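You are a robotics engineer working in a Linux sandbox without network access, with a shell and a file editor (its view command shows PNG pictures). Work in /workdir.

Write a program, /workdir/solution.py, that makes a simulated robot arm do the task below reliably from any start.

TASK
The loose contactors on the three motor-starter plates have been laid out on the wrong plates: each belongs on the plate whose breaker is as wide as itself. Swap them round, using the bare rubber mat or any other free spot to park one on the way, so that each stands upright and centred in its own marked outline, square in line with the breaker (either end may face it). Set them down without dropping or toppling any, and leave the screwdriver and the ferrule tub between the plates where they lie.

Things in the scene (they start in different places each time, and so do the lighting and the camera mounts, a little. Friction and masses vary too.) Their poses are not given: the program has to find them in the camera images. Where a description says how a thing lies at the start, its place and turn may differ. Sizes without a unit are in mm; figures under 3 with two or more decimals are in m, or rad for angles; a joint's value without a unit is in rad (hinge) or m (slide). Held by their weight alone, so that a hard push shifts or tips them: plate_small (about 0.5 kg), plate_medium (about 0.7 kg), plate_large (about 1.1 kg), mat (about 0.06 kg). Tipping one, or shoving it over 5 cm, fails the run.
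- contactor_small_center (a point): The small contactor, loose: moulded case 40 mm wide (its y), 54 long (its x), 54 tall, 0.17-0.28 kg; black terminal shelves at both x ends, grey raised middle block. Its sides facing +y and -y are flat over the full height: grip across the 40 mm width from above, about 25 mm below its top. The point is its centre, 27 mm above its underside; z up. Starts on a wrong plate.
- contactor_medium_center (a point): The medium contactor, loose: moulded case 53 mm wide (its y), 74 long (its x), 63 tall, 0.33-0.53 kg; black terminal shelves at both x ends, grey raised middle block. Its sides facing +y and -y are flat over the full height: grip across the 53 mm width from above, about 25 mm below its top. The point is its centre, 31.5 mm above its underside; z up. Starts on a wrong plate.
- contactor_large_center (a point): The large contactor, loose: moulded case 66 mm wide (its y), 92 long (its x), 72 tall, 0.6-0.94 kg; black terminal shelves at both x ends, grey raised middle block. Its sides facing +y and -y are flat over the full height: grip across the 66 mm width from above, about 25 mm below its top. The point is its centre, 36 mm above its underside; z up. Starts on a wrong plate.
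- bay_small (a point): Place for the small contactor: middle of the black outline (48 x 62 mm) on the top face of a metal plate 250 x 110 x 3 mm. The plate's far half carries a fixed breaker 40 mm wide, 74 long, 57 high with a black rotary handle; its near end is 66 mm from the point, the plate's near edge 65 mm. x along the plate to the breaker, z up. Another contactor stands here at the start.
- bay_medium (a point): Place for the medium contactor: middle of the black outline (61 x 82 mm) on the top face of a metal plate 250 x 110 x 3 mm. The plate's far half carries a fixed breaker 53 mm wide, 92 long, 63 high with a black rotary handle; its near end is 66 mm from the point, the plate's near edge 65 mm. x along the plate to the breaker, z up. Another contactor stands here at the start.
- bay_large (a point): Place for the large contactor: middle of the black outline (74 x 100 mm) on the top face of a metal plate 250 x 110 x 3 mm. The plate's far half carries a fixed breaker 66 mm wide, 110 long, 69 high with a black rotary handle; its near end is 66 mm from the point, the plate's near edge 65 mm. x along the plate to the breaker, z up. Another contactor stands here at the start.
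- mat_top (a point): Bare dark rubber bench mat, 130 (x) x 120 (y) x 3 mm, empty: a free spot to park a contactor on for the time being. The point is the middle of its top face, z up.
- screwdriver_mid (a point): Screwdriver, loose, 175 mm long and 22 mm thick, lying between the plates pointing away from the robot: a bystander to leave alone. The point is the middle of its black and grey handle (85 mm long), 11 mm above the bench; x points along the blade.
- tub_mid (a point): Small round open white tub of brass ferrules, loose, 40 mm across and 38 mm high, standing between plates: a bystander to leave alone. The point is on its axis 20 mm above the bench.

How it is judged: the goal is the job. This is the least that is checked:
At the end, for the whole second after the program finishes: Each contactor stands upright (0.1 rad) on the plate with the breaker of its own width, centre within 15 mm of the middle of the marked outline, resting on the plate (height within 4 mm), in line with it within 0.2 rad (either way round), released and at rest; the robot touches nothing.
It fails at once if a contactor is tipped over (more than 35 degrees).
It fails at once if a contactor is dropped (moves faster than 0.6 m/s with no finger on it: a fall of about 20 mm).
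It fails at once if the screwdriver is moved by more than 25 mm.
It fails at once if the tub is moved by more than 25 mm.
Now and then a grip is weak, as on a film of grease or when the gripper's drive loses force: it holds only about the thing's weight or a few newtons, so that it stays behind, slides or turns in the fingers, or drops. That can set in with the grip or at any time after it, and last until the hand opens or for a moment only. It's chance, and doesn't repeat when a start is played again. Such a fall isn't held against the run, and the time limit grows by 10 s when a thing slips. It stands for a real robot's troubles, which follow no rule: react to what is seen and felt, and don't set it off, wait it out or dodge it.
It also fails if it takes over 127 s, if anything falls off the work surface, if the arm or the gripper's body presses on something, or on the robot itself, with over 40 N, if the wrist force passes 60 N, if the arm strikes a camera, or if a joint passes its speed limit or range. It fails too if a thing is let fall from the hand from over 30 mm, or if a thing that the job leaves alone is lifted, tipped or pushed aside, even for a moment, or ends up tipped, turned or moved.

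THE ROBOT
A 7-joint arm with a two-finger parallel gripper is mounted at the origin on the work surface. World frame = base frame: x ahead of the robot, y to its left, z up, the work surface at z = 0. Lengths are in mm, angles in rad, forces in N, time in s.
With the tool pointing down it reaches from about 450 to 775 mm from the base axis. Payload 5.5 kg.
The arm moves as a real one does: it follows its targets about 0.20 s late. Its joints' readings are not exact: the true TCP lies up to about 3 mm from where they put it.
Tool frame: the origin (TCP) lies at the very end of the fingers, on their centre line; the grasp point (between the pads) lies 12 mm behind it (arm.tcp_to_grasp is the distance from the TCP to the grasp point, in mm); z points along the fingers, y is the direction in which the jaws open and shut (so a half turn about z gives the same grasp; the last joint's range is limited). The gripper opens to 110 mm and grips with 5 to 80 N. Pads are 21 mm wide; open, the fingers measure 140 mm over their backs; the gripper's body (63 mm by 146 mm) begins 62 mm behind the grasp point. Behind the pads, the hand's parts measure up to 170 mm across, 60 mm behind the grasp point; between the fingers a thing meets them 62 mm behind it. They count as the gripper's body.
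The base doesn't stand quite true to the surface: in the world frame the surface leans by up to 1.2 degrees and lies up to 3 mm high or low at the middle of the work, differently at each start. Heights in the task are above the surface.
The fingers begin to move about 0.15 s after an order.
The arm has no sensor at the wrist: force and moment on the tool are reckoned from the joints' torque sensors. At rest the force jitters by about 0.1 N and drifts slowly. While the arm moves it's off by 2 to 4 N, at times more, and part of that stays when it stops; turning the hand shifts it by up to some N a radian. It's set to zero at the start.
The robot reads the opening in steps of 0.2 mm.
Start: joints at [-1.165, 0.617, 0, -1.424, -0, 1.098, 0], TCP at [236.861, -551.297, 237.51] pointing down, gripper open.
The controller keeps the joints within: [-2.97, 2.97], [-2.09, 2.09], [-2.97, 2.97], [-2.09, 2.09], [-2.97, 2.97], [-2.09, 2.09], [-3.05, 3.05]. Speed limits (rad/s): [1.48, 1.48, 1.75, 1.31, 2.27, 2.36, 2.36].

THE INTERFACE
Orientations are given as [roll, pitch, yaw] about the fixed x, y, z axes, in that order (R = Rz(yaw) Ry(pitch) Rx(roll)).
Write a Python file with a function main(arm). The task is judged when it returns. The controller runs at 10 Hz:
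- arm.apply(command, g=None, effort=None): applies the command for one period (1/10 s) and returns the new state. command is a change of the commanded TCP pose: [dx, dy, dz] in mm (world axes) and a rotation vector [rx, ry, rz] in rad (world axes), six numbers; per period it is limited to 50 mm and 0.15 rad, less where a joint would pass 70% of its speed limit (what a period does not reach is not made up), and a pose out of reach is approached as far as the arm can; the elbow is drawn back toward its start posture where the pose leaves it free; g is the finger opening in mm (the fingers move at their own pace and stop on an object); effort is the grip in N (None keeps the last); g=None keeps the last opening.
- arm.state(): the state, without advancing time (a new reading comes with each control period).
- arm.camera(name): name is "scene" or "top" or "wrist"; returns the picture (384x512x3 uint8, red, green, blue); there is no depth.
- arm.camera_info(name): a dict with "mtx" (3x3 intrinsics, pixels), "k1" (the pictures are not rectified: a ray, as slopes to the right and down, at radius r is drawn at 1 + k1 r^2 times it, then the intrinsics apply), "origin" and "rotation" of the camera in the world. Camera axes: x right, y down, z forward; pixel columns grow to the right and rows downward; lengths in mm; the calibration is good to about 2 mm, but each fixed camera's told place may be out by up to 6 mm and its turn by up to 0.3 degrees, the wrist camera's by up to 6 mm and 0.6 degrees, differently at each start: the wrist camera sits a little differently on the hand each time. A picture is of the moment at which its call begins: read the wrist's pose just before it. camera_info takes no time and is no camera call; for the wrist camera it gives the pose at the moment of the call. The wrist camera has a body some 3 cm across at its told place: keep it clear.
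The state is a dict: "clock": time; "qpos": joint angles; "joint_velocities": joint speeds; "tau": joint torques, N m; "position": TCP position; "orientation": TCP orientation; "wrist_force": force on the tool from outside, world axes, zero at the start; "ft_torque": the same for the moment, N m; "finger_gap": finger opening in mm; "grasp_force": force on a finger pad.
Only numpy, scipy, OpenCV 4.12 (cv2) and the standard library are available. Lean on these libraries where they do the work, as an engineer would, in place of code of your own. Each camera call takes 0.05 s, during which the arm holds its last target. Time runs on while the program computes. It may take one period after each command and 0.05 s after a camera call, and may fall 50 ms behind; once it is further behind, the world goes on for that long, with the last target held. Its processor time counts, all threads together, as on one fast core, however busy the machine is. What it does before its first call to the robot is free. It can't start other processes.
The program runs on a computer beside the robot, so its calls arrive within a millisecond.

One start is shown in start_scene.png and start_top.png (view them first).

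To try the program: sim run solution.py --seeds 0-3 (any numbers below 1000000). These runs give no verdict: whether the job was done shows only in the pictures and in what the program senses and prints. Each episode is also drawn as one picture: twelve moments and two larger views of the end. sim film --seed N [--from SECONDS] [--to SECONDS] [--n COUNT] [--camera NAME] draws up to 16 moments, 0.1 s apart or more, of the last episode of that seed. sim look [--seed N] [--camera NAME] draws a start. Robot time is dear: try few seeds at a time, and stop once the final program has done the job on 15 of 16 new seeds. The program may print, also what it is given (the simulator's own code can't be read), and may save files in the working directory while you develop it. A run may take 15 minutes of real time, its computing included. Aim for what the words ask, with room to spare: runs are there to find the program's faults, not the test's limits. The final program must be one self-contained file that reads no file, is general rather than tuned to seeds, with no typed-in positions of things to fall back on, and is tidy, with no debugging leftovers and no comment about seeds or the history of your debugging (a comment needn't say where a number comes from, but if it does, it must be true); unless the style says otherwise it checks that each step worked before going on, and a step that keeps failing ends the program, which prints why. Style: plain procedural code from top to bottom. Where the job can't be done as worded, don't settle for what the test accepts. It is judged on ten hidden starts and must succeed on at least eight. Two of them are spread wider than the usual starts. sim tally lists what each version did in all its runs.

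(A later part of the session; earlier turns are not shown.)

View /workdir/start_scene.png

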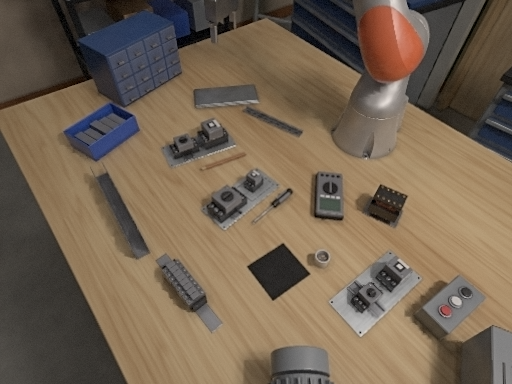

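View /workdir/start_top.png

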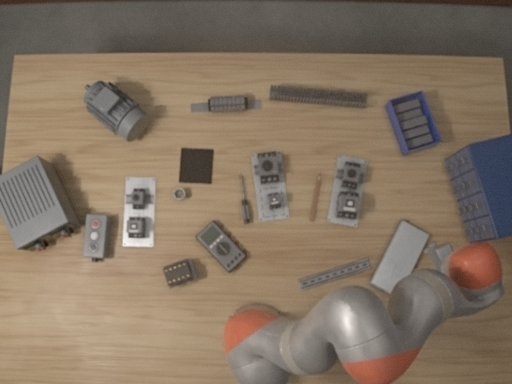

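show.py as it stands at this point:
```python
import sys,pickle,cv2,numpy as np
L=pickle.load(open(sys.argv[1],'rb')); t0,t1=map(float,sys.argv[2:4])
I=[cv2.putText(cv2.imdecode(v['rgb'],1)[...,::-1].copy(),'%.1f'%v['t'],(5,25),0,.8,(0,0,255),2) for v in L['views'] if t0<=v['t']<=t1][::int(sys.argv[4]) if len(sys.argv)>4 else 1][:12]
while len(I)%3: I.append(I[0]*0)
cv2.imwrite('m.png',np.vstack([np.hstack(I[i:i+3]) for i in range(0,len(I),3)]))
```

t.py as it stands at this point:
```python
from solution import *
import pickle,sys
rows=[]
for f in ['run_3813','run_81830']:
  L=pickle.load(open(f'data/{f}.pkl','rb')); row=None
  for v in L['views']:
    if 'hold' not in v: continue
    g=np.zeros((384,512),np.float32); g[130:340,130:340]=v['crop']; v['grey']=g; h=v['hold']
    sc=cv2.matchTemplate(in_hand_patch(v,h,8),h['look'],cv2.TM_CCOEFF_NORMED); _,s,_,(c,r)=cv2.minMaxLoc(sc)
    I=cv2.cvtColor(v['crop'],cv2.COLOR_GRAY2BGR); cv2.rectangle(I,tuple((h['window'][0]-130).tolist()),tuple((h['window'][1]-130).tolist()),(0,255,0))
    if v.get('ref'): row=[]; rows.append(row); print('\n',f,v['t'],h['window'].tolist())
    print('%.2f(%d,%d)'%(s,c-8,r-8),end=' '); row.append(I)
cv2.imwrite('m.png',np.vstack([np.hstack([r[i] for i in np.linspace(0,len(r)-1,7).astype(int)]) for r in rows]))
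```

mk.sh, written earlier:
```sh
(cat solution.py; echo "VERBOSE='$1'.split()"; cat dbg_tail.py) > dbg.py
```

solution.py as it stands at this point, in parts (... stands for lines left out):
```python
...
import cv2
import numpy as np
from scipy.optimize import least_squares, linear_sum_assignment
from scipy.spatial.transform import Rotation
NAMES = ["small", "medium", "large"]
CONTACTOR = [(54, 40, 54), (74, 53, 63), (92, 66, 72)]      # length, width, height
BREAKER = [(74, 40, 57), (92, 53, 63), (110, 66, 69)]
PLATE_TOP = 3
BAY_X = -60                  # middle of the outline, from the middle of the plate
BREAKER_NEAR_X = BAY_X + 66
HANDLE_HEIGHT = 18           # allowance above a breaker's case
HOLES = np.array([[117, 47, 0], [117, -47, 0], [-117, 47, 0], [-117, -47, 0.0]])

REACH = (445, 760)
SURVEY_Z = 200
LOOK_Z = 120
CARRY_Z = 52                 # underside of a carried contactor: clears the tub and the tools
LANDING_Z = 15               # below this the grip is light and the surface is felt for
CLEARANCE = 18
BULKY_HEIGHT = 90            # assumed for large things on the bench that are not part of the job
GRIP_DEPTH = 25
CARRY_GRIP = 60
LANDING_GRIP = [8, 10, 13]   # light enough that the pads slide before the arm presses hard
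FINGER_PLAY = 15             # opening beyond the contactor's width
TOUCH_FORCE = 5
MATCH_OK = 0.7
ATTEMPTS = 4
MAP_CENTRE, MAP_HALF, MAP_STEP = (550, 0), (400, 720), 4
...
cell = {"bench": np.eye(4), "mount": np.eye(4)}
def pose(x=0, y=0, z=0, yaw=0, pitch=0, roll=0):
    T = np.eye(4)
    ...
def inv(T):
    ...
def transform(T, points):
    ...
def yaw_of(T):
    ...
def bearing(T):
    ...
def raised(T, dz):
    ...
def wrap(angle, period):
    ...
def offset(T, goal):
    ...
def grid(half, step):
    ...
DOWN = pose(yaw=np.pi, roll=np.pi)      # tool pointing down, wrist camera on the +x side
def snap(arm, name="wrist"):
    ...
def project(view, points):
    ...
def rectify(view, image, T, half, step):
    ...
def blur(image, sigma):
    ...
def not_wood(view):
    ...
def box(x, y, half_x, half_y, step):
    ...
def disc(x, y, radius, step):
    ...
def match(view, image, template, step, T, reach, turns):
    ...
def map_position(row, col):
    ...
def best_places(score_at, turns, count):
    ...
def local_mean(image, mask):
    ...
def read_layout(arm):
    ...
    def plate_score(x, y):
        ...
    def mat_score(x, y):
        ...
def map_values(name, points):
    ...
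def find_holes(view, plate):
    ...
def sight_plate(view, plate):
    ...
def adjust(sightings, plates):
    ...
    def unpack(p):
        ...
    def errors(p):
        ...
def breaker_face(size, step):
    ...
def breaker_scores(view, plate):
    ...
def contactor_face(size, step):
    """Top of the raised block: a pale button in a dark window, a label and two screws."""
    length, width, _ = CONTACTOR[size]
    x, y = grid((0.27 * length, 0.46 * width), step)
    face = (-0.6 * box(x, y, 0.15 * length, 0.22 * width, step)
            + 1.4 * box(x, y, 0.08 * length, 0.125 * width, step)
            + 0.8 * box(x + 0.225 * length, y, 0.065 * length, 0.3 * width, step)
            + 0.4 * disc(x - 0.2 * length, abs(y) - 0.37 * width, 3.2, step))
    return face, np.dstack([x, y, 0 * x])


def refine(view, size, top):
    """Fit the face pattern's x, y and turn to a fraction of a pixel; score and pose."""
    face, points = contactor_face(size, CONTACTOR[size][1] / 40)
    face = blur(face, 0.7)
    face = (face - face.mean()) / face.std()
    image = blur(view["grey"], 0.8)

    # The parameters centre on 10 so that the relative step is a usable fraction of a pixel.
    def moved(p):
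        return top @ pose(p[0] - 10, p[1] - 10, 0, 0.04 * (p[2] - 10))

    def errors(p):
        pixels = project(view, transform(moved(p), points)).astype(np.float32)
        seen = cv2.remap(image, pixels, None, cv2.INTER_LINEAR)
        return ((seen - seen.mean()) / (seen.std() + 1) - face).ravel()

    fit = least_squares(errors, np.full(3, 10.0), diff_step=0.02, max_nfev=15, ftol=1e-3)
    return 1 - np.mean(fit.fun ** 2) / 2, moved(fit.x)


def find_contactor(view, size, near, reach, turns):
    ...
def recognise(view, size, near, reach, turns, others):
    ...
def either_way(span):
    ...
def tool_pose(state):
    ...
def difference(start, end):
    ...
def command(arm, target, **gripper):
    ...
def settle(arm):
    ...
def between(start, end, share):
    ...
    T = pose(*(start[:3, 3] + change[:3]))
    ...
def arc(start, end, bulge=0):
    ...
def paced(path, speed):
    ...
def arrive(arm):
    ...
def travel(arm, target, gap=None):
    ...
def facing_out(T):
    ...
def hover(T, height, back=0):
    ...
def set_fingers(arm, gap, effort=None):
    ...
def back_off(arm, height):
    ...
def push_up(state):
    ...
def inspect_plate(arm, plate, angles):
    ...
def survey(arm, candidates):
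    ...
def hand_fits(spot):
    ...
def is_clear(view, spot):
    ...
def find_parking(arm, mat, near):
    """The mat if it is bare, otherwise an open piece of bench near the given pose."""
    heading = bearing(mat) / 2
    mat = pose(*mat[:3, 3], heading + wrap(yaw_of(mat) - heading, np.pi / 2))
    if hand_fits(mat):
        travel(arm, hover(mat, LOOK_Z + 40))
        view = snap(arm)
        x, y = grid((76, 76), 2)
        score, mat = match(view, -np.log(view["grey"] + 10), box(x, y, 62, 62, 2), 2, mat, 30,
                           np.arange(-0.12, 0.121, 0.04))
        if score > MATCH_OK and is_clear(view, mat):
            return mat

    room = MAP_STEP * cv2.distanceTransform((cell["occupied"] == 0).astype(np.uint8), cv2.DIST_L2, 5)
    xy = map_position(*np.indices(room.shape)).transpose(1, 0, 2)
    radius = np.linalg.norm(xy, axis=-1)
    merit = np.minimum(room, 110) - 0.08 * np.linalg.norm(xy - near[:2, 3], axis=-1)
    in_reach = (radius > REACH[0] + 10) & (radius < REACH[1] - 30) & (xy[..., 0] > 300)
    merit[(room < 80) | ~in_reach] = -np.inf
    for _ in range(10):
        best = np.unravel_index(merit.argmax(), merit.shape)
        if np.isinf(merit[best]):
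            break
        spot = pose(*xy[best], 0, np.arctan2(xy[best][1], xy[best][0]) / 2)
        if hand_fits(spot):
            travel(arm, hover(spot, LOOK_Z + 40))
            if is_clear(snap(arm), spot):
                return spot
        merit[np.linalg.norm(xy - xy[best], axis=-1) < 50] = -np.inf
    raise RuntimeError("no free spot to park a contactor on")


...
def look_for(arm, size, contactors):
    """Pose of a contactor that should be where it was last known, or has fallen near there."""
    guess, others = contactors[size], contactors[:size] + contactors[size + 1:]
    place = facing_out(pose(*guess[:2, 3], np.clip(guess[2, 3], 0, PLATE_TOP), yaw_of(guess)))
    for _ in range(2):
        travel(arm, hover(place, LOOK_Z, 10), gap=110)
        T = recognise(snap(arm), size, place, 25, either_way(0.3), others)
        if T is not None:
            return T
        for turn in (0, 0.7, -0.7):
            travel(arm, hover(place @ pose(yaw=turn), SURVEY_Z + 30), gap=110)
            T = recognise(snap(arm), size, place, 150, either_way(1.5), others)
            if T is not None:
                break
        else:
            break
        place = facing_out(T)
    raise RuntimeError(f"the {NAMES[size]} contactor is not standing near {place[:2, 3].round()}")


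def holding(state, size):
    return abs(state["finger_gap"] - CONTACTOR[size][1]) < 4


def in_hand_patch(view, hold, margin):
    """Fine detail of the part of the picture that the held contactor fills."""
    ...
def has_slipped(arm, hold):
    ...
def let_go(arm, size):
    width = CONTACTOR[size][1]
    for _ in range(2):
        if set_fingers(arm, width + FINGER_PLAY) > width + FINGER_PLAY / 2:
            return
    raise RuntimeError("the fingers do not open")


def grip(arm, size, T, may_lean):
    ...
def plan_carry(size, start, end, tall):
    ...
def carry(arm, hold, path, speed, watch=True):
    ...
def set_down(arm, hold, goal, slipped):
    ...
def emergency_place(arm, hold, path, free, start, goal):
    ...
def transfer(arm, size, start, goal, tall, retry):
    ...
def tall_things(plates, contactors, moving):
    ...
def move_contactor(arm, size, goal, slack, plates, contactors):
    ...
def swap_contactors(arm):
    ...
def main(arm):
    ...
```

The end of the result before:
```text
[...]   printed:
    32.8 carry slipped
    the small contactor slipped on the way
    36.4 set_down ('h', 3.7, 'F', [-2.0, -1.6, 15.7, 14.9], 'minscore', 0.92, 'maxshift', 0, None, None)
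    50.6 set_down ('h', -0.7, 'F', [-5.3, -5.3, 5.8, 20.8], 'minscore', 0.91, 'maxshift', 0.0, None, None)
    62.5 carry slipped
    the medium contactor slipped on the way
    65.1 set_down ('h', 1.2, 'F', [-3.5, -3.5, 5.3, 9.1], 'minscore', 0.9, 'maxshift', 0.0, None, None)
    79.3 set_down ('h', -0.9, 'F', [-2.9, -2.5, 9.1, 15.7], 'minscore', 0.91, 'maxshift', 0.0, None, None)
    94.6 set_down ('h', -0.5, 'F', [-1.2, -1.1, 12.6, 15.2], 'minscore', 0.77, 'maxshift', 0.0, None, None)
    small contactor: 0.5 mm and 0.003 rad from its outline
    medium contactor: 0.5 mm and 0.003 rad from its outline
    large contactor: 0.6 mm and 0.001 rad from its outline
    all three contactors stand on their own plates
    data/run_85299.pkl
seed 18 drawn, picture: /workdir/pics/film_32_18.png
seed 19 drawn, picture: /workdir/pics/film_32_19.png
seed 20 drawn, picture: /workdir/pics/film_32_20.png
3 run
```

```bash
cd /workdir; sim run solution.py --seeds 100-107
```

```text
seed 100: ran (91.92 s, 0.72 s of it while the program computed)
  peaks (forces smoothed over 0.04 s; joint_speed as a share of its limit): {'wrist_N': 26.62, 'joint_speed': 0.48}
  printed:
    small contactor: 0.7 mm and 0.012 rad from its outline
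    medium contactor: 0.8 mm and 0.007 rad from its outline
    large contactor: 1.2 mm and 0.001 rad from its outline
    all three contactors stand on their own plates
seed 101: ran (84.68 s, 0.73 s of it while the program computed)
  peaks (forces smoothed over 0.04 s; joint_speed as a share of its limit): {'wrist_N': 18.04, 'joint_speed': 0.51}
  printed:
    small contactor: 0.8 mm and 0.001 rad from its outline
    medium contactor: 0.9 mm and 0.004 rad from its outline
    large contactor: 1.0 mm and 0.006 rad from its outline
    all three contactors stand on their own plates
seed 102: ran (85.18 s, 0.73 s of it while the program computed)
  peaks (forces smoothed over 0.04 s; joint_speed as a share of its limit): {'wrist_N': 20.97, 'joint_speed': 0.48}
  printed:
    small contactor: 0.6 mm and 0.002 rad from its outline
    medium contactor: 0.6 mm and 0.011 rad from its outline
    large contactor: 0.4 mm and 0.003 rad from its outline
    all three contactors stand on their own plates
seed 103: ran (82.83 s, 0.73 s of it while the program computed)
  peaks (forces smoothed over 0.04 s; joint_speed as a share of its limit): {'wrist_N': 19.68, 'joint_speed': 0.46}
  printed:
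    small contactor: 0.8 mm and 0.012 rad from its outline
    medium contactor: 0.8 mm and 0.011 rad from its outline
    large contactor: 0.8 mm and 0.003 rad from its outline
    all three contactors stand on their own plates
seed 104: ran (90.22 s, 0.72 s of it while the program computed)
  peaks (forces smoothed over 0.04 s; joint_speed as a share of its limit): {'wrist_N': 17.84, 'joint_speed': 0.69}
  printed:
    small contactor: 0.7 mm and 0.007 rad from its outline
    medium contactor: 0.7 mm and 0.000 rad from its outline
    large contactor: 0.8 mm and 0.003 rad from its outline
    all three contactors stand on their own plates
seed 105: ran (82.93 s, 0.68 s of it while the program computed)
  peaks (forces smoothed over 0.04 s; joint_speed as a share of its limit): {'wrist_N': 26.97, 'joint_speed': 0.5}
  printed:
    small contactor: 0.8 mm and 0.011 rad from its outline
    medium contactor: 0.8 mm and 0.002 rad from its outline
    large contactor: 0.8 mm and 0.000 rad from its outline
    all three contactors stand on their own plates
seed 106: ran (64.71 s, 0.91 s of it while the program computed)
  peaks (forces smoothed over 0.04 s; joint_speed as a share of its limit): {'wrist_N': 16.56, 'joint_speed': 0.48}
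  printed:
    stopped: the medium contactor is not standing near [591. 128.]
seed 107: ran (94.19 s, 0.69 s of it while the program computed)
  peaks (forces smoothed over 0.04 s; joint_speed as a share of its limit): {'wrist_N': 27.27, 'joint_speed': 0.52}
  printed:
    the medium contactor slipped on the way
    small contactor: 0.6 mm and 0.008 rad from its outline
    medium contactor: 0.5 mm and 0.007 rad from its outline
    large contactor: 0.7 mm and 0.006 rad from its outline
    all three contactors stand on their own plates
seed 100 drawn, picture: /workdir/pics/film_40_100.png
seed 101 drawn, picture: /workdir/pics/film_40_101.png
seed 102 drawn, picture: /workdir/pics/film_40_102.png
seed 103 drawn, picture: /workdir/pics/film_40_103.png
seed 104 drawn, picture: /workdir/pics/film_40_104.png
seed 105 drawn, picture: /workdir/pics/film_40_105.png
seed 106 drawn, picture: /workdir/pics/film_40_106.png
seed 107 drawn, picture: /workdir/pics/film_40_107.png
8 run
```

View /workdir/pics/film_40_106.png

```bash
cd /workdir; sim film --seed 106 --from 53 --to 64.5 --n 16 --camera wrist
```

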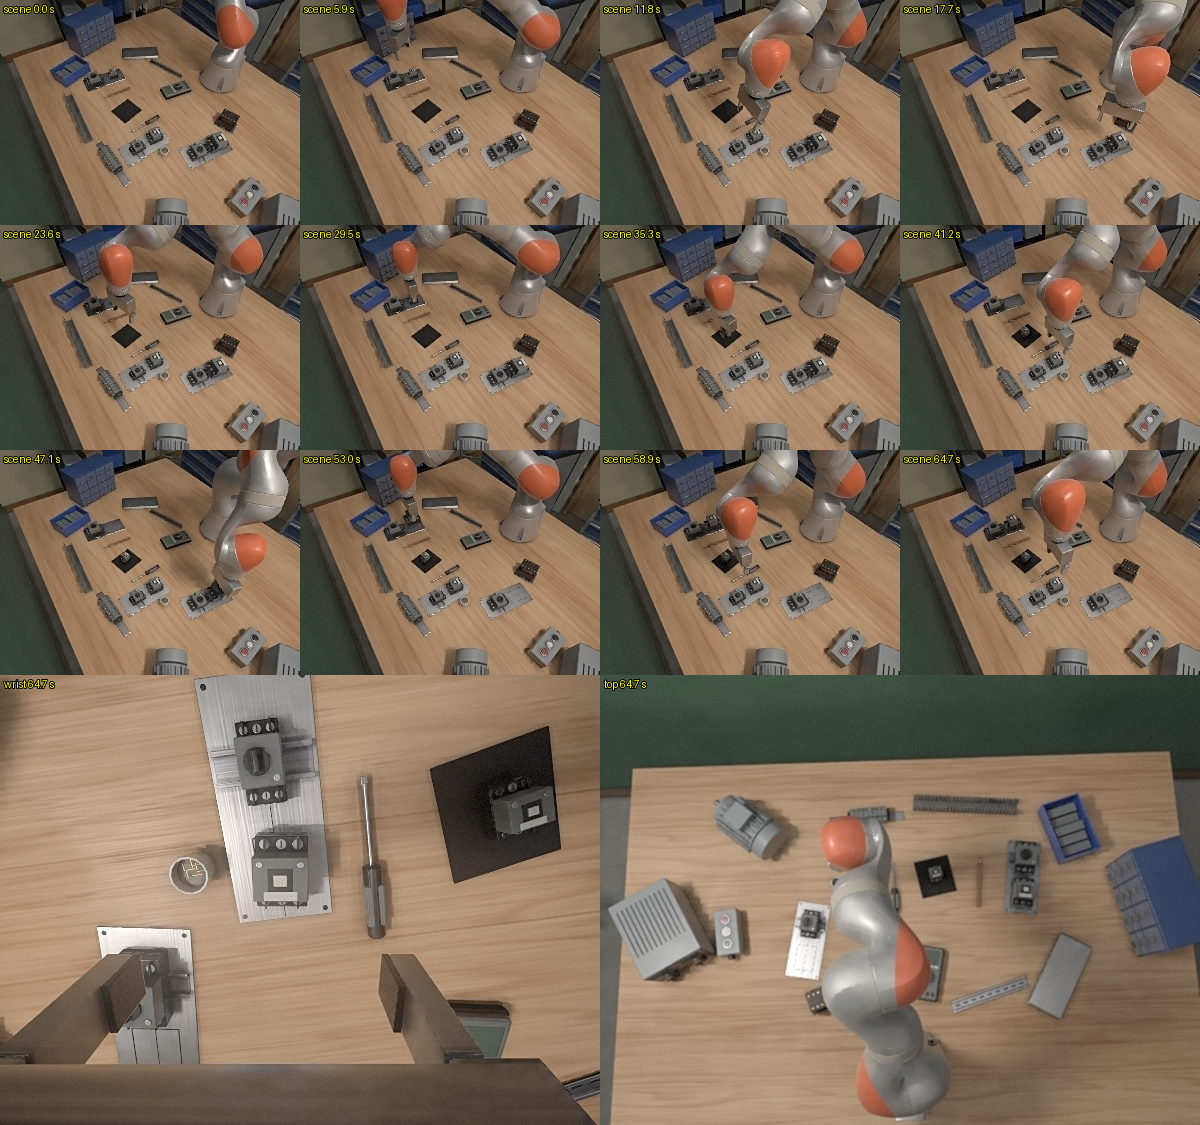

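```text
picture: /workdir/pics/part_0_106.png
```

```bash
cd /workdir; sh mk.sh "find_contactor"; sim run dbg.py --seeds 106 | tail -14 | tee o.txt; python3 show.py $(grep -o 'data/run.*' o.txt) 57 80
```

View /workdir/m.png

```text
    21.4 find_contactor (1, 0.73, ([352.7, 335.5, 3.0], [0.0, 0.0, -0.278]))
    21.4 find_contactor (2, 0.87, ([357.1, 333.3, 3.0], [0.0, 0.0, -0.262]))
    27.7 find_contactor (0, 0.78, ([549.2, -393.3, 3.0], [0.0, 0.0, -0.185]))
    40.4 find_contactor (0, 0.71, ([622.3, -106.4, 3.0], [0.0, 0.0, 0.211]))
    43.5 find_contactor (2, 0.7, ([356.9, 332.6, 3.0], [0.0, 0.0, -0.269]))
    57.3 find_contactor (2, 0.84, ([550.5, -395.0, 3.0], [0.0, 0.0, -0.119]))
    59.9 find_contactor (1, 0.68, ([590.7, 128.2, 3.0], [0.0, 0.0, -0.145]))
    61.2 find_contactor (1, 0.95, ([590.7, 128.5, 3.0], [0.0, 0.0, -0.131]))
    62.4 find_contactor (1, 0.68, ([590.7, 128.2, 3.0], [0.0, 0.0, -0.15]))
    63.7 find_contactor (1, 0.95, ([590.6, 128.5, 3.0], [0.0, 0.0, -0.134]))
    stopped: the medium contactor is not standing near [591. 129.]
    data/run_1466.pkl
seed 106 drawn, picture: /workdir/pics/film_41_106.png
1 run
```

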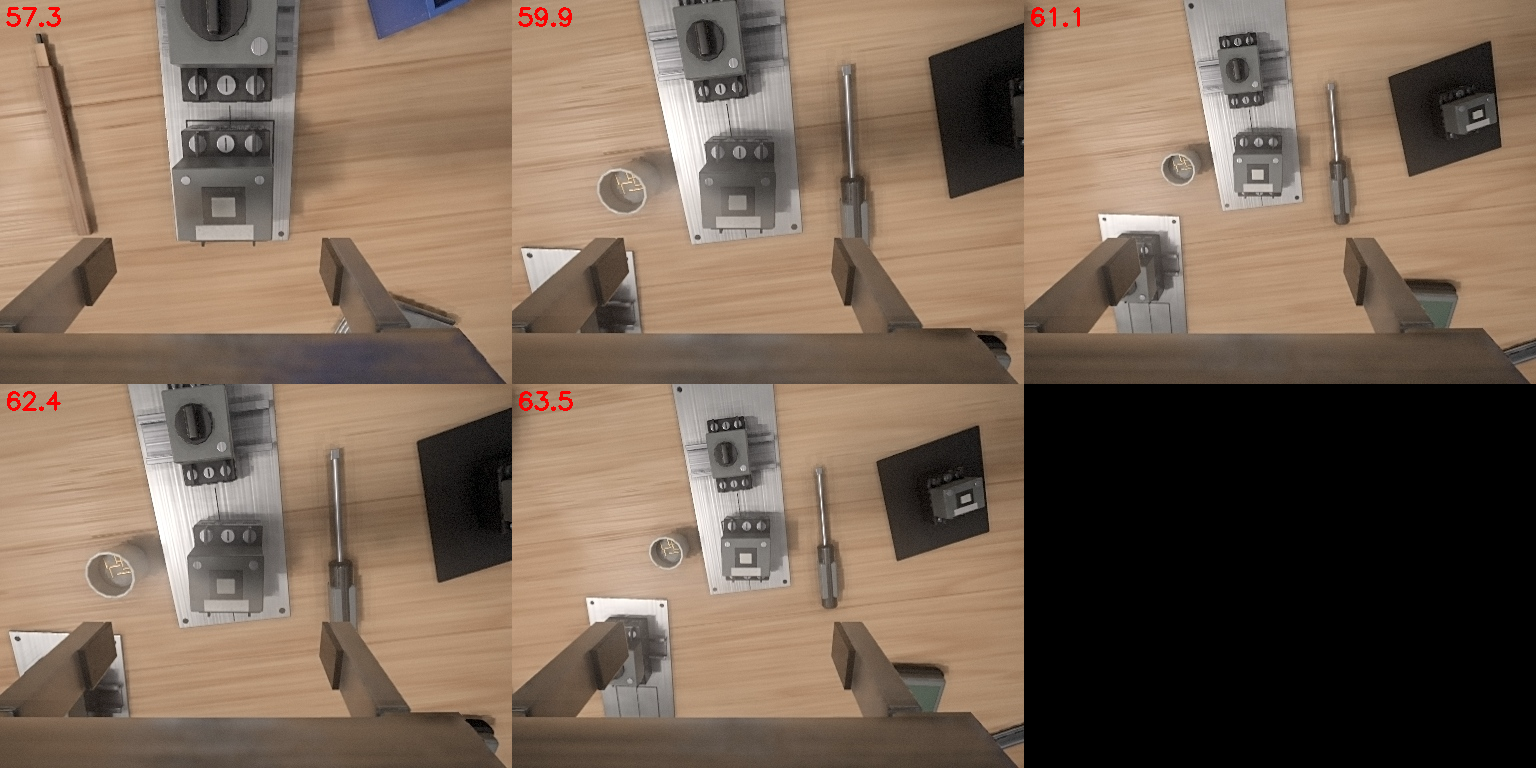

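```bash
cd /workdir; cp solution.py old.py; python3 - <<'E'
s=open('solution.py').read()
def rep(a,b):
    global s
    assert s.count(a)==1,a
    s=s.replace(a,b)
def cut(a,b,new):
    global s
    i=s.index(a); j=s.index(b,i); s=s[:i]+new+s[j:]
rep("""    face = blur(face, 0.7)
    face = (face - face.mean()) / face.std()
    image = blur(view["grey"], 0.8)
""","""    image = np.log(blur(view["grey"], 0.8) + 10)

    def pattern(patch):
        \"\"\"Without the smooth shading that gloss and the hand's shadow lay over it.\"\"\"
        detail = blur(patch, 0.7) - blur(patch, 4)
        return (detail - detail.mean()).ravel() / (detail.std() + 1e-3)

    expected = pattern(blur(face, 0.7))
""")
rep("""        seen = cv2.remap(image, pixels, None, cv2.INTER_LINEAR)
        return ((seen - seen.mean()) / (seen.std() + 1) - face).ravel()
""","""        return pattern(cv2.remap(image, pixels, None, cv2.INTER_LINEAR)) - expected
""")
rep("+ 0.8 * box(x + 0.225","+ 0.6 * box(x + 0.225"); rep("+ 0.4 * disc(x - 0.2 *","+ 0.5 * disc(x - 0.2 *")
cut("    for _ in range(2):\n        travel(arm, hover(place, LOOK_Z","def holding",'''
    def close_look(near):
        travel(arm, hover(near, LOOK_Z, 10), gap=110)
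        return recognise(snap(arm), size, near, 25, either_way(0.3), others)

    T = close_look(place)
    if T is not None:
        return T
    for turn in (0, 0.7, -0.7):
        travel(arm, hover(place @ pose(yaw=turn), SURVEY_Z + 30))
        T = recognise(snap(arm), size, place, 150, either_way(1.5), others)
        if T is not None:
            closer = close_look(facing_out(T))
            return T if closer is None else closer
    raise RuntimeError(f"the {NAMES[size]} contactor is not standing near {place[:2, 3].round()}")


''')
rep("LOOK_Z = 120","LOOK_Z = 135")
s=s.replace("LOOK_Z + 40","LOOK_Z + 25")
open('solution.py','w').write(s)
E
cat > t.py <<'E'
import solution as S, old as O, pickle,glob,cv2,numpy as np
from solution import pose
rng=np.random.default_rng(0); R={'old':[[],[],[]],'new':[[],[],[]]}; D=[]
for f in glob.glob('data/run_*.pkl'):
    L=pickle.load(open(f,'rb'))
    if L['views'][0]['rgb'].ndim==3: continue
    for t,n,e in L['ev']:
        if n!='find_contactor' or t<23 or e[1]<.66: continue
        v=[v for v in L['views'] if v['t']<=t][-1]; v['grey']=cv2.cvtColor(cv2.imdecode(v['rgb'],1),cv2.COLOR_RGB2GRAY).astype(np.float32)
        T=pose(*e[2][0],e[2][1][2]); P=[]
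        sc=[O.find_contactor(v,k,T,15,[0])[0] for k in range(3)]
        if np.argmax(sc)!=e[0]: continue
        off=T@pose(rng.uniform(0,110),rng.choice([-1,1])*rng.uniform(70,130)) if rng.random()<.6 else T@pose(90,0)
        for name,M in (('old',O),('new',S)):
            s,Q=M.find_contactor(v,e[0],T@pose(3,-2),25,M.either_way(.3)); P.append(Q); R[name][0].append(s)
            R[name][1]+=[M.find_contactor(v,k,T,15,[0])[0] for k in range(3) if k!=e[0]]
            R[name][2].append(M.find_contactor(v,e[0],off,25,M.either_way(.3))[0])
        D.append(S.offset(*P))
for n,r in R.items(): print(n,len(r[0]),'true',np.sort(r[0])[:8].round(2),'wrong size',np.sort(r[1])[-4:].round(2),'elsewhere',np.sort(r[2])[-8:].round(2))
print(np.max(D,0))
E
python3 t.py
```

```text
old 144 true [0.68 0.68 0.7  0.71 0.74 0.75 0.76 0.77] wrong size [0.73 0.74 0.74 0.75] elsewhere [0.59 0.59 0.59 0.59 0.6  0.6  0.62 0.62]
new 144 true [0.88 0.89 0.89 0.9  0.9  0.9  0.9  0.9 ] wrong size [0.63 0.64 0.64 0.68] elsewhere [0.49 0.5  0.5  0.5  0.5  0.51 0.51 0.53]
[0.41900859 0.02561247]
```

```bash
cd /workdir; sim run solution.py --seeds 106,200-207 | grep -v drawn
```

```text
seed 106: ran (93.24 s, 0.69 s of it while the program computed)
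  peaks (forces smoothed over 0.04 s; joint_speed as a share of its limit): {'wrist_N': 17.66, 'joint_speed': 0.48}
  printed:
    small contactor: 0.5 mm and 0.008 rad from its outline
    medium contactor: 0.4 mm and 0.002 rad from its outline
    large contactor: 0.5 mm and 0.002 rad from its outline
    all three contactors stand on their own plates
seed 200: ran (90.95 s, 0.7 s of it while the program computed)
  peaks (forces smoothed over 0.04 s; joint_speed as a share of its limit): {'wrist_N': 27.1, 'joint_speed': 0.51}
  printed:
    the large contactor slipped on the way
    small contactor: 0.6 mm and 0.008 rad from its outline
    medium contactor: 0.7 mm and 0.003 rad from its outline
    large contactor: 0.5 mm and 0.002 rad from its outline
    all three contactors stand on their own plates
seed 201: ran (93.94 s, 0.69 s of it while the program computed)
  peaks (forces smoothed over 0.04 s; joint_speed as a share of its limit): {'wrist_N': 17.65, 'joint_speed': 0.58}
  printed:
    small contactor: 1.0 mm and 0.013 rad from its outline
    medium contactor: 1.0 mm and 0.004 rad from its outline
    large contactor: 0.9 mm and 0.001 rad from its outline
    all three contactors stand on their own plates
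seed 202: ran (83.58 s, 0.72 s of it while the program computed)
  peaks (forces smoothed over 0.04 s; joint_speed as a share of its limit): {'wrist_N': 26.08, 'joint_speed': 0.49}
  printed:
    small contactor: 1.0 mm and 0.010 rad from its outline
    medium contactor: 1.2 mm and 0.006 rad from its outline
    large contactor: 1.2 mm and 0.002 rad from its outline
    all three contactors stand on their own plates
seed 203: ran (96.03 s, 0.63 s of it while the program computed)
  peaks (forces smoothed over 0.04 s; joint_speed as a share of its limit): {'wrist_N': 18.64, 'joint_speed': 0.49}
  printed:
    the small contactor slipped on the way
    small contactor: 0.2 mm and 0.011 rad from its outline
    medium contactor: 0.2 mm and 0.001 rad from its outline
    large contactor: 0.4 mm and 0.001 rad from its outline
    all three contactors stand on their own plates
seed 204: ran (84.38 s, 0.72 s of it while the program computed)
  peaks (forces smoothed over 0.04 s; joint_speed as a share of its limit): {'wrist_N': 18.63, 'joint_speed': 0.61}
  printed:
    small contactor: 0.9 mm and 0.015 rad from its outline
    medium contactor: 0.7 mm and 0.003 rad from its outline
    large contactor: 0.9 mm and 0.000 rad from its outline
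    all three contactors stand on their own plates
seed 205: ran (98.77 s, 0.78 s of it while the program computed)
  peaks (forces smoothed over 0.04 s; joint_speed as a share of its limit): {'wrist_N': 18.95, 'joint_speed': 0.53}
  printed:
    the small contactor slipped on the way
    small contactor: 0.6 mm and 0.002 rad from its outline
    medium contactor: 0.7 mm and 0.002 rad from its outline
    large contactor: 0.9 mm and 0.002 rad from its outline
    all three contactors stand on their own plates
seed 206: ran (94.37 s, 0.72 s of it while the program computed)
  peaks (forces smoothed over 0.04 s; joint_speed as a share of its limit): {'wrist_N': 17.39, 'joint_speed': 0.44}
  printed:
    small contactor: 0.8 mm and 0.001 rad from its outline
    medium contactor: 0.7 mm and 0.002 rad from its outline
    large contactor: 0.7 mm and 0.001 rad from its outline
    all three contactors stand on their own plates
seed 207: ran (82.46 s, 0.66 s of it while the program computed)
  peaks (forces smoothed over 0.04 s; joint_speed as a share of its limit): {'wrist_N': 15.24, 'joint_speed': 0.43}
  printed:
    small contactor: 0.9 mm and 0.008 rad from its outline
    medium contactor: 0.9 mm and 0.001 rad from its outline
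    large contactor: 1.0 mm and 0.002 rad from its outline
    all three contactors stand on their own plates
9 run
```

```bash
cd /workdir; sim run solution.py --seeds 208-215
```

```text
seed 208: ran (86.33 s, 0.73 s of it while the program computed)
  peaks (forces smoothed over 0.04 s; joint_speed as a share of its limit): {'wrist_N': 23.49, 'joint_speed': 0.68}
  printed:
    small contactor: 0.6 mm and 0.006 rad from its outline
    medium contactor: 0.5 mm and 0.007 rad from its outline
    large contactor: 1.0 mm and 0.001 rad from its outline
    all three contactors stand on their own plates
seed 209: ran (88.43 s, 0.73 s of it while the program computed)
  peaks (forces smoothed over 0.04 s; joint_speed as a share of its limit): {'wrist_N': 25.77, 'joint_speed': 0.45}
  printed:
    small contactor: 0.8 mm and 0.000 rad from its outline
    medium contactor: 0.6 mm and 0.003 rad from its outline
    large contactor: 0.9 mm and 0.004 rad from its outline
    all three contactors stand on their own plates
seed 210: ran (90.08 s, 0.73 s of it while the program computed)
  peaks (forces smoothed over 0.04 s; joint_speed as a share of its limit): {'wrist_N': 19.95, 'joint_speed': 0.48}
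  printed:
    small contactor: 0.8 mm and 0.001 rad from its outline
    medium contactor: 0.5 mm and 0.002 rad from its outline
    large contactor: 0.8 mm and 0.000 rad from its outline
    all three contactors stand on their own plates
seed 211: ran (88.08 s, 0.72 s of it while the program computed)
  peaks (forces smoothed over 0.04 s; joint_speed as a share of its limit): {'wrist_N': 20.28, 'joint_speed': 0.48}
  printed:
    small contactor: 0.6 mm and 0.010 rad from its outline
    medium contactor: 0.4 mm and 0.003 rad from its outline
    large contactor: 0.8 mm and 0.001 rad from its outline
    all three contactors stand on their own plates
seed 212: ran (103.85 s, 0.75 s of it while the program computed)
  peaks (forces smoothed over 0.04 s; joint_speed as a share of its limit): {'wrist_N': 27.14, 'joint_speed': 0.53}
  printed:
    the small contactor slipped on the way
    small contactor: 0.5 mm and 0.004 rad from its outline
    medium contactor: 0.7 mm and 0.002 rad from its outline
    large contactor: 0.5 mm and 0.011 rad from its outline
    all three contactors stand on their own plates
seed 213: ran (93.29 s, 0.74 s of it while the program computed)
  peaks (forces smoothed over 0.04 s; joint_speed as a share of its limit): {'wrist_N': 26.7, 'joint_speed': 0.49}
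  printed:
    the large contactor slipped on the way
    small contactor: 0.5 mm and 0.000 rad from its outline
    medium contactor: 0.5 mm and 0.001 rad from its outline
    large contactor: 0.9 mm and 0.002 rad from its outline
    all three contactors stand on their own plates
seed 214: ran (109.82 s, 0.72 s of it while the program computed)
  peaks (forces smoothed over 0.04 s; joint_speed as a share of its limit): {'wrist_N': 23.64, 'joint_speed': 0.6}
  printed:
    the large contactor slipped on the way
    the medium contactor slipped on the way
    small contactor: 0.6 mm and 0.005 rad from its outline
    medium contactor: 1.0 mm and 0.001 rad from its outline
    large contactor: 0.8 mm and 0.003 rad from its outline
    all three contactors stand on their own plates
seed 215: ran (93.82 s, 0.67 s of it while the program computed)
  peaks (forces smoothed over 0.04 s; joint_speed as a share of its limit): {'wrist_N': 24.95, 'joint_speed': 0.53}
  printed:
    small contactor: 0.8 mm and 0.013 rad from its outline
    medium contactor: 0.8 mm and 0.007 rad from its outline
    large contactor: 1.0 mm and 0.009 rad from its outline
    all three contactors stand on their own plates
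seed 208 drawn, picture: /workdir/pics/film_58_208.png
seed 209 drawn, picture: /workdir/pics/film_58_209.png
seed 210 drawn, picture: /workdir/pics/film_58_210.png
seed 211 drawn, picture: /workdir/pics/film_58_211.png
seed 212 drawn, picture: /workdir/pics/film_58_212.png
seed 213 drawn, picture: /workdir/pics/film_58_213.png
seed 214 drawn, picture: /workdir/pics/film_58_214.png
seed 215 drawn, picture: /workdir/pics/film_58_215.png
8 run
```

```bash
cd /workdir; python3 - <<'E'
import cv2,glob,numpy as np
I=[];J=[]
for s in range(200,216):
    a=cv2.imread(sorted(glob.glob(f'pics/film_*_{s}.png'))[-1])
    I.append(cv2.putText(cv2.resize(a[790:1020,700:1100],None,fx=1.25,fy=1.25,interpolation=cv2.INTER_CUBIC),str(s),(5,22),0,.7,(0,0,255),2))
    J.append(cv2.resize(np.clip(cv2.absdiff(a[15:225,:300],a[465:675,900:1200]).astype(int)*3,0,255).astype(np.uint8),None,fx=1.6,fy=1.6))
for n,K in (('m.png',I),('m2.png',J)): cv2.imwrite(n,np.vstack([np.hstack(K[i:i+4]) for i in range(0,16,4)]))
E
sim tally; python3 -m pyflakes solution.py; wc -l solution.py; grep -n -i -e seed -e debug -e 'open(' solution.py; sed -n 1,42p solution.py
```

View /workdir/m.png

View /workdir/m2.png

```text
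versions 1-3: 6 runs
version 4, probe.py: 3 runs, on seeds 2-4; peak wrist force 3 N, highest fall 0 mm, largest shift of a thing to be left alone 0 mm
version 5, dbg.py: 1 runs, on seeds 1; peak wrist force 2 N, highest fall 0 mm, largest shift of a thing to be left alone 0 mm
version 6, dbg.py: 2 runs, on seeds 1,4; peak wrist force 61 N, highest fall 0 mm, largest shift of a thing to be left alone 0 mm
version 7, dbg.py: 3 runs, on seeds 1,7-8; peak wrist force 62 N, highest fall 0 mm, largest shift of a thing to be left alone 0 mm
version 8, dbg.py: 2 runs, on seeds 7-8; peak wrist force 25 N, highest fall 0 mm, largest shift of a thing to be left alone 0 mm
version 9, dbg.py: 2 runs, on seeds 7-8; peak wrist force 18 N, highest fall 0 mm, largest shift of a thing to be left alone 0 mm
version 10, dbg.py: 8 runs, on seeds 10-15; peak wrist force 28 N, highest fall 0 mm, largest shift of a thing to be left alone 0 mm
version 11, dbg.py: 2 runs, on seeds 16-17; peak wrist force 25 N, highest fall 0 mm, largest shift of a thing to be left alone 0 mm
version 12, dbg.py: 3 runs, on seeds 18-20; peak wrist force 19 N, highest fall 0 mm, largest shift of a thing to be left alone 0 mm
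version 13, solution.py: 8 runs, on seeds 100-107; peak wrist force 27 N, highest fall 10 mm, largest shift of a thing to be left alone 0 mm
version 14, dbg.py: 1 runs, on seeds 106; peak wrist force 13 N, highest fall 0 mm, largest shift of a thing to be left alone 0 mm
version 15, solution.py as it stands: 17 runs, on seeds 106,200-215; peak wrist force 27 N, highest fall 0 mm, largest shift of a thing to be left alone 0 mm
791 solution.py
"""Put each of three loose contactors on the plate whose breaker is as wide as itself.

The top camera gives the rough layout. Wrist pictures of the plates' corner holes give the
plates' poses, the lean of the bench and the wrist camera's true mounting. The small contactor
is parked, the other two follow it round, and every grip and set-down is checked.

Units are mm, rad and N. A pose is a 4x4 matrix in the bench frame (z = 0 on the surface).
A contactor's pose is that of the middle of its underside.
"""
import cv2
import numpy as np
from scipy.optimize import least_squares, linear_sum_assignment
from scipy.spatial.transform import Rotation

NAMES = ["small", "medium", "large"]
CONTACTOR = [(54, 40, 54), (74, 53, 63), (92, 66, 72)]      # length, width, height
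BREAKER = [(74, 40, 57), (92, 53, 63), (110, 66, 69)]
PLATE_TOP = 3
BAY_X = -60                  # middle of the outline, from the middle of the plate
BREAKER_NEAR_X = BAY_X + 66
HANDLE_HEIGHT = 18           # allowance above a breaker's case
HOLES = np.array([[117, 47, 0], [117, -47, 0], [-117, 47, 0], [-117, -47, 0.0]])

REACH = (445, 760)
SURVEY_Z = 200
LOOK_Z = 135
CARRY_Z = 52                 # underside of a carried contactor: clears the tub and the tools
LANDING_Z = 15               # below this the grip is light and the surface is felt for
CLEARANCE = 18
BULKY_HEIGHT = 90            # assumed for large things on the bench that are not part of the job
GRIP_DEPTH = 25
CARRY_GRIP = 60
LANDING_GRIP = [8, 10, 13]   # light enough that the pads slide before the arm presses hard
FINGER_PLAY = 15             # opening beyond the contactor's width
TOUCH_FORCE = 5
MATCH_OK = 0.7
ATTEMPTS = 4

MAP_CENTRE, MAP_HALF, MAP_STEP = (550, 0), (400, 720), 4

# What is known of the cell: the bench frame, the correction to the wrist camera's mounting and,
# added as the program runs, the commanded tool pose and the maps of the bench.
```

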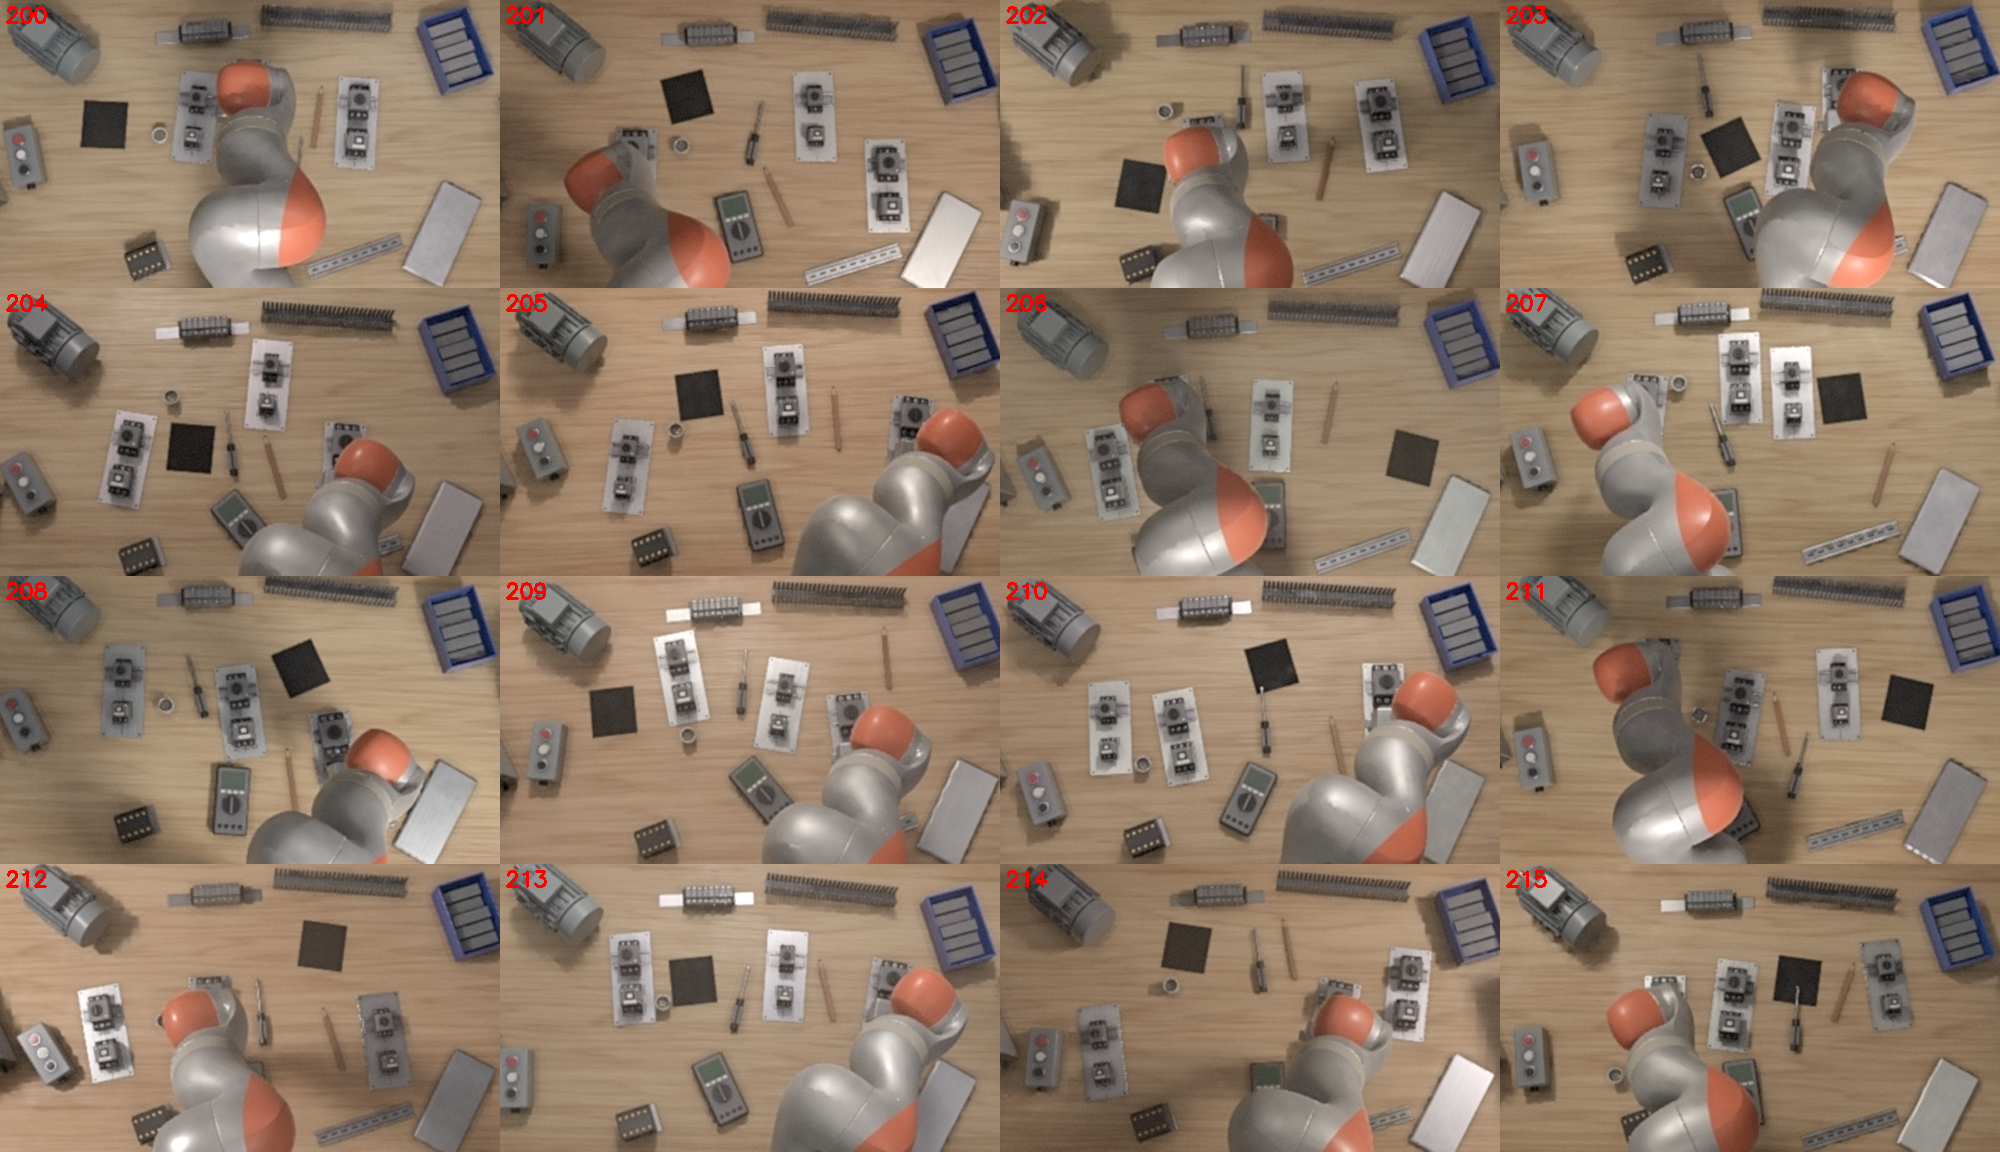

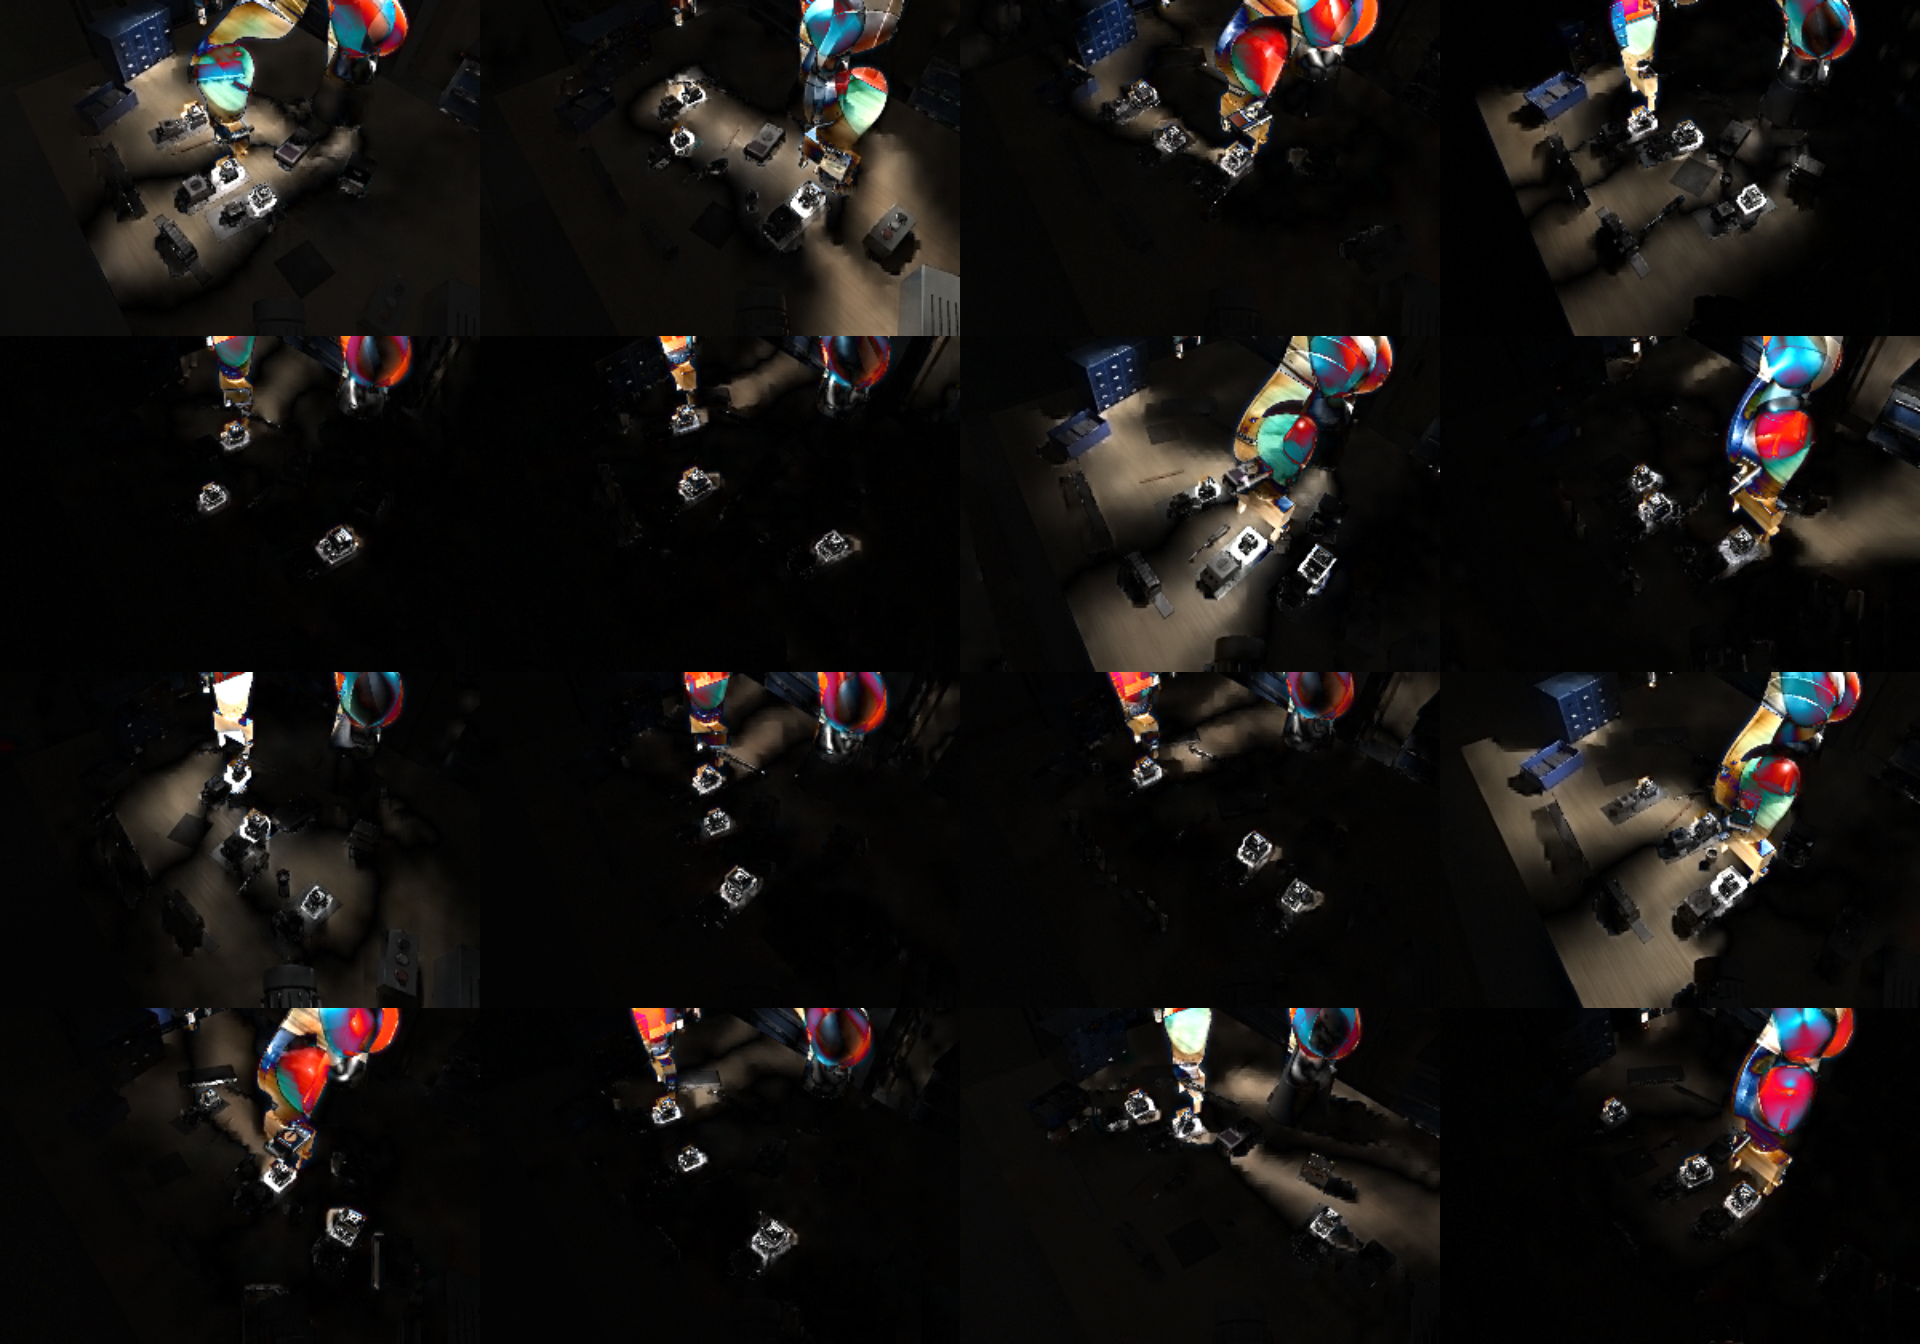

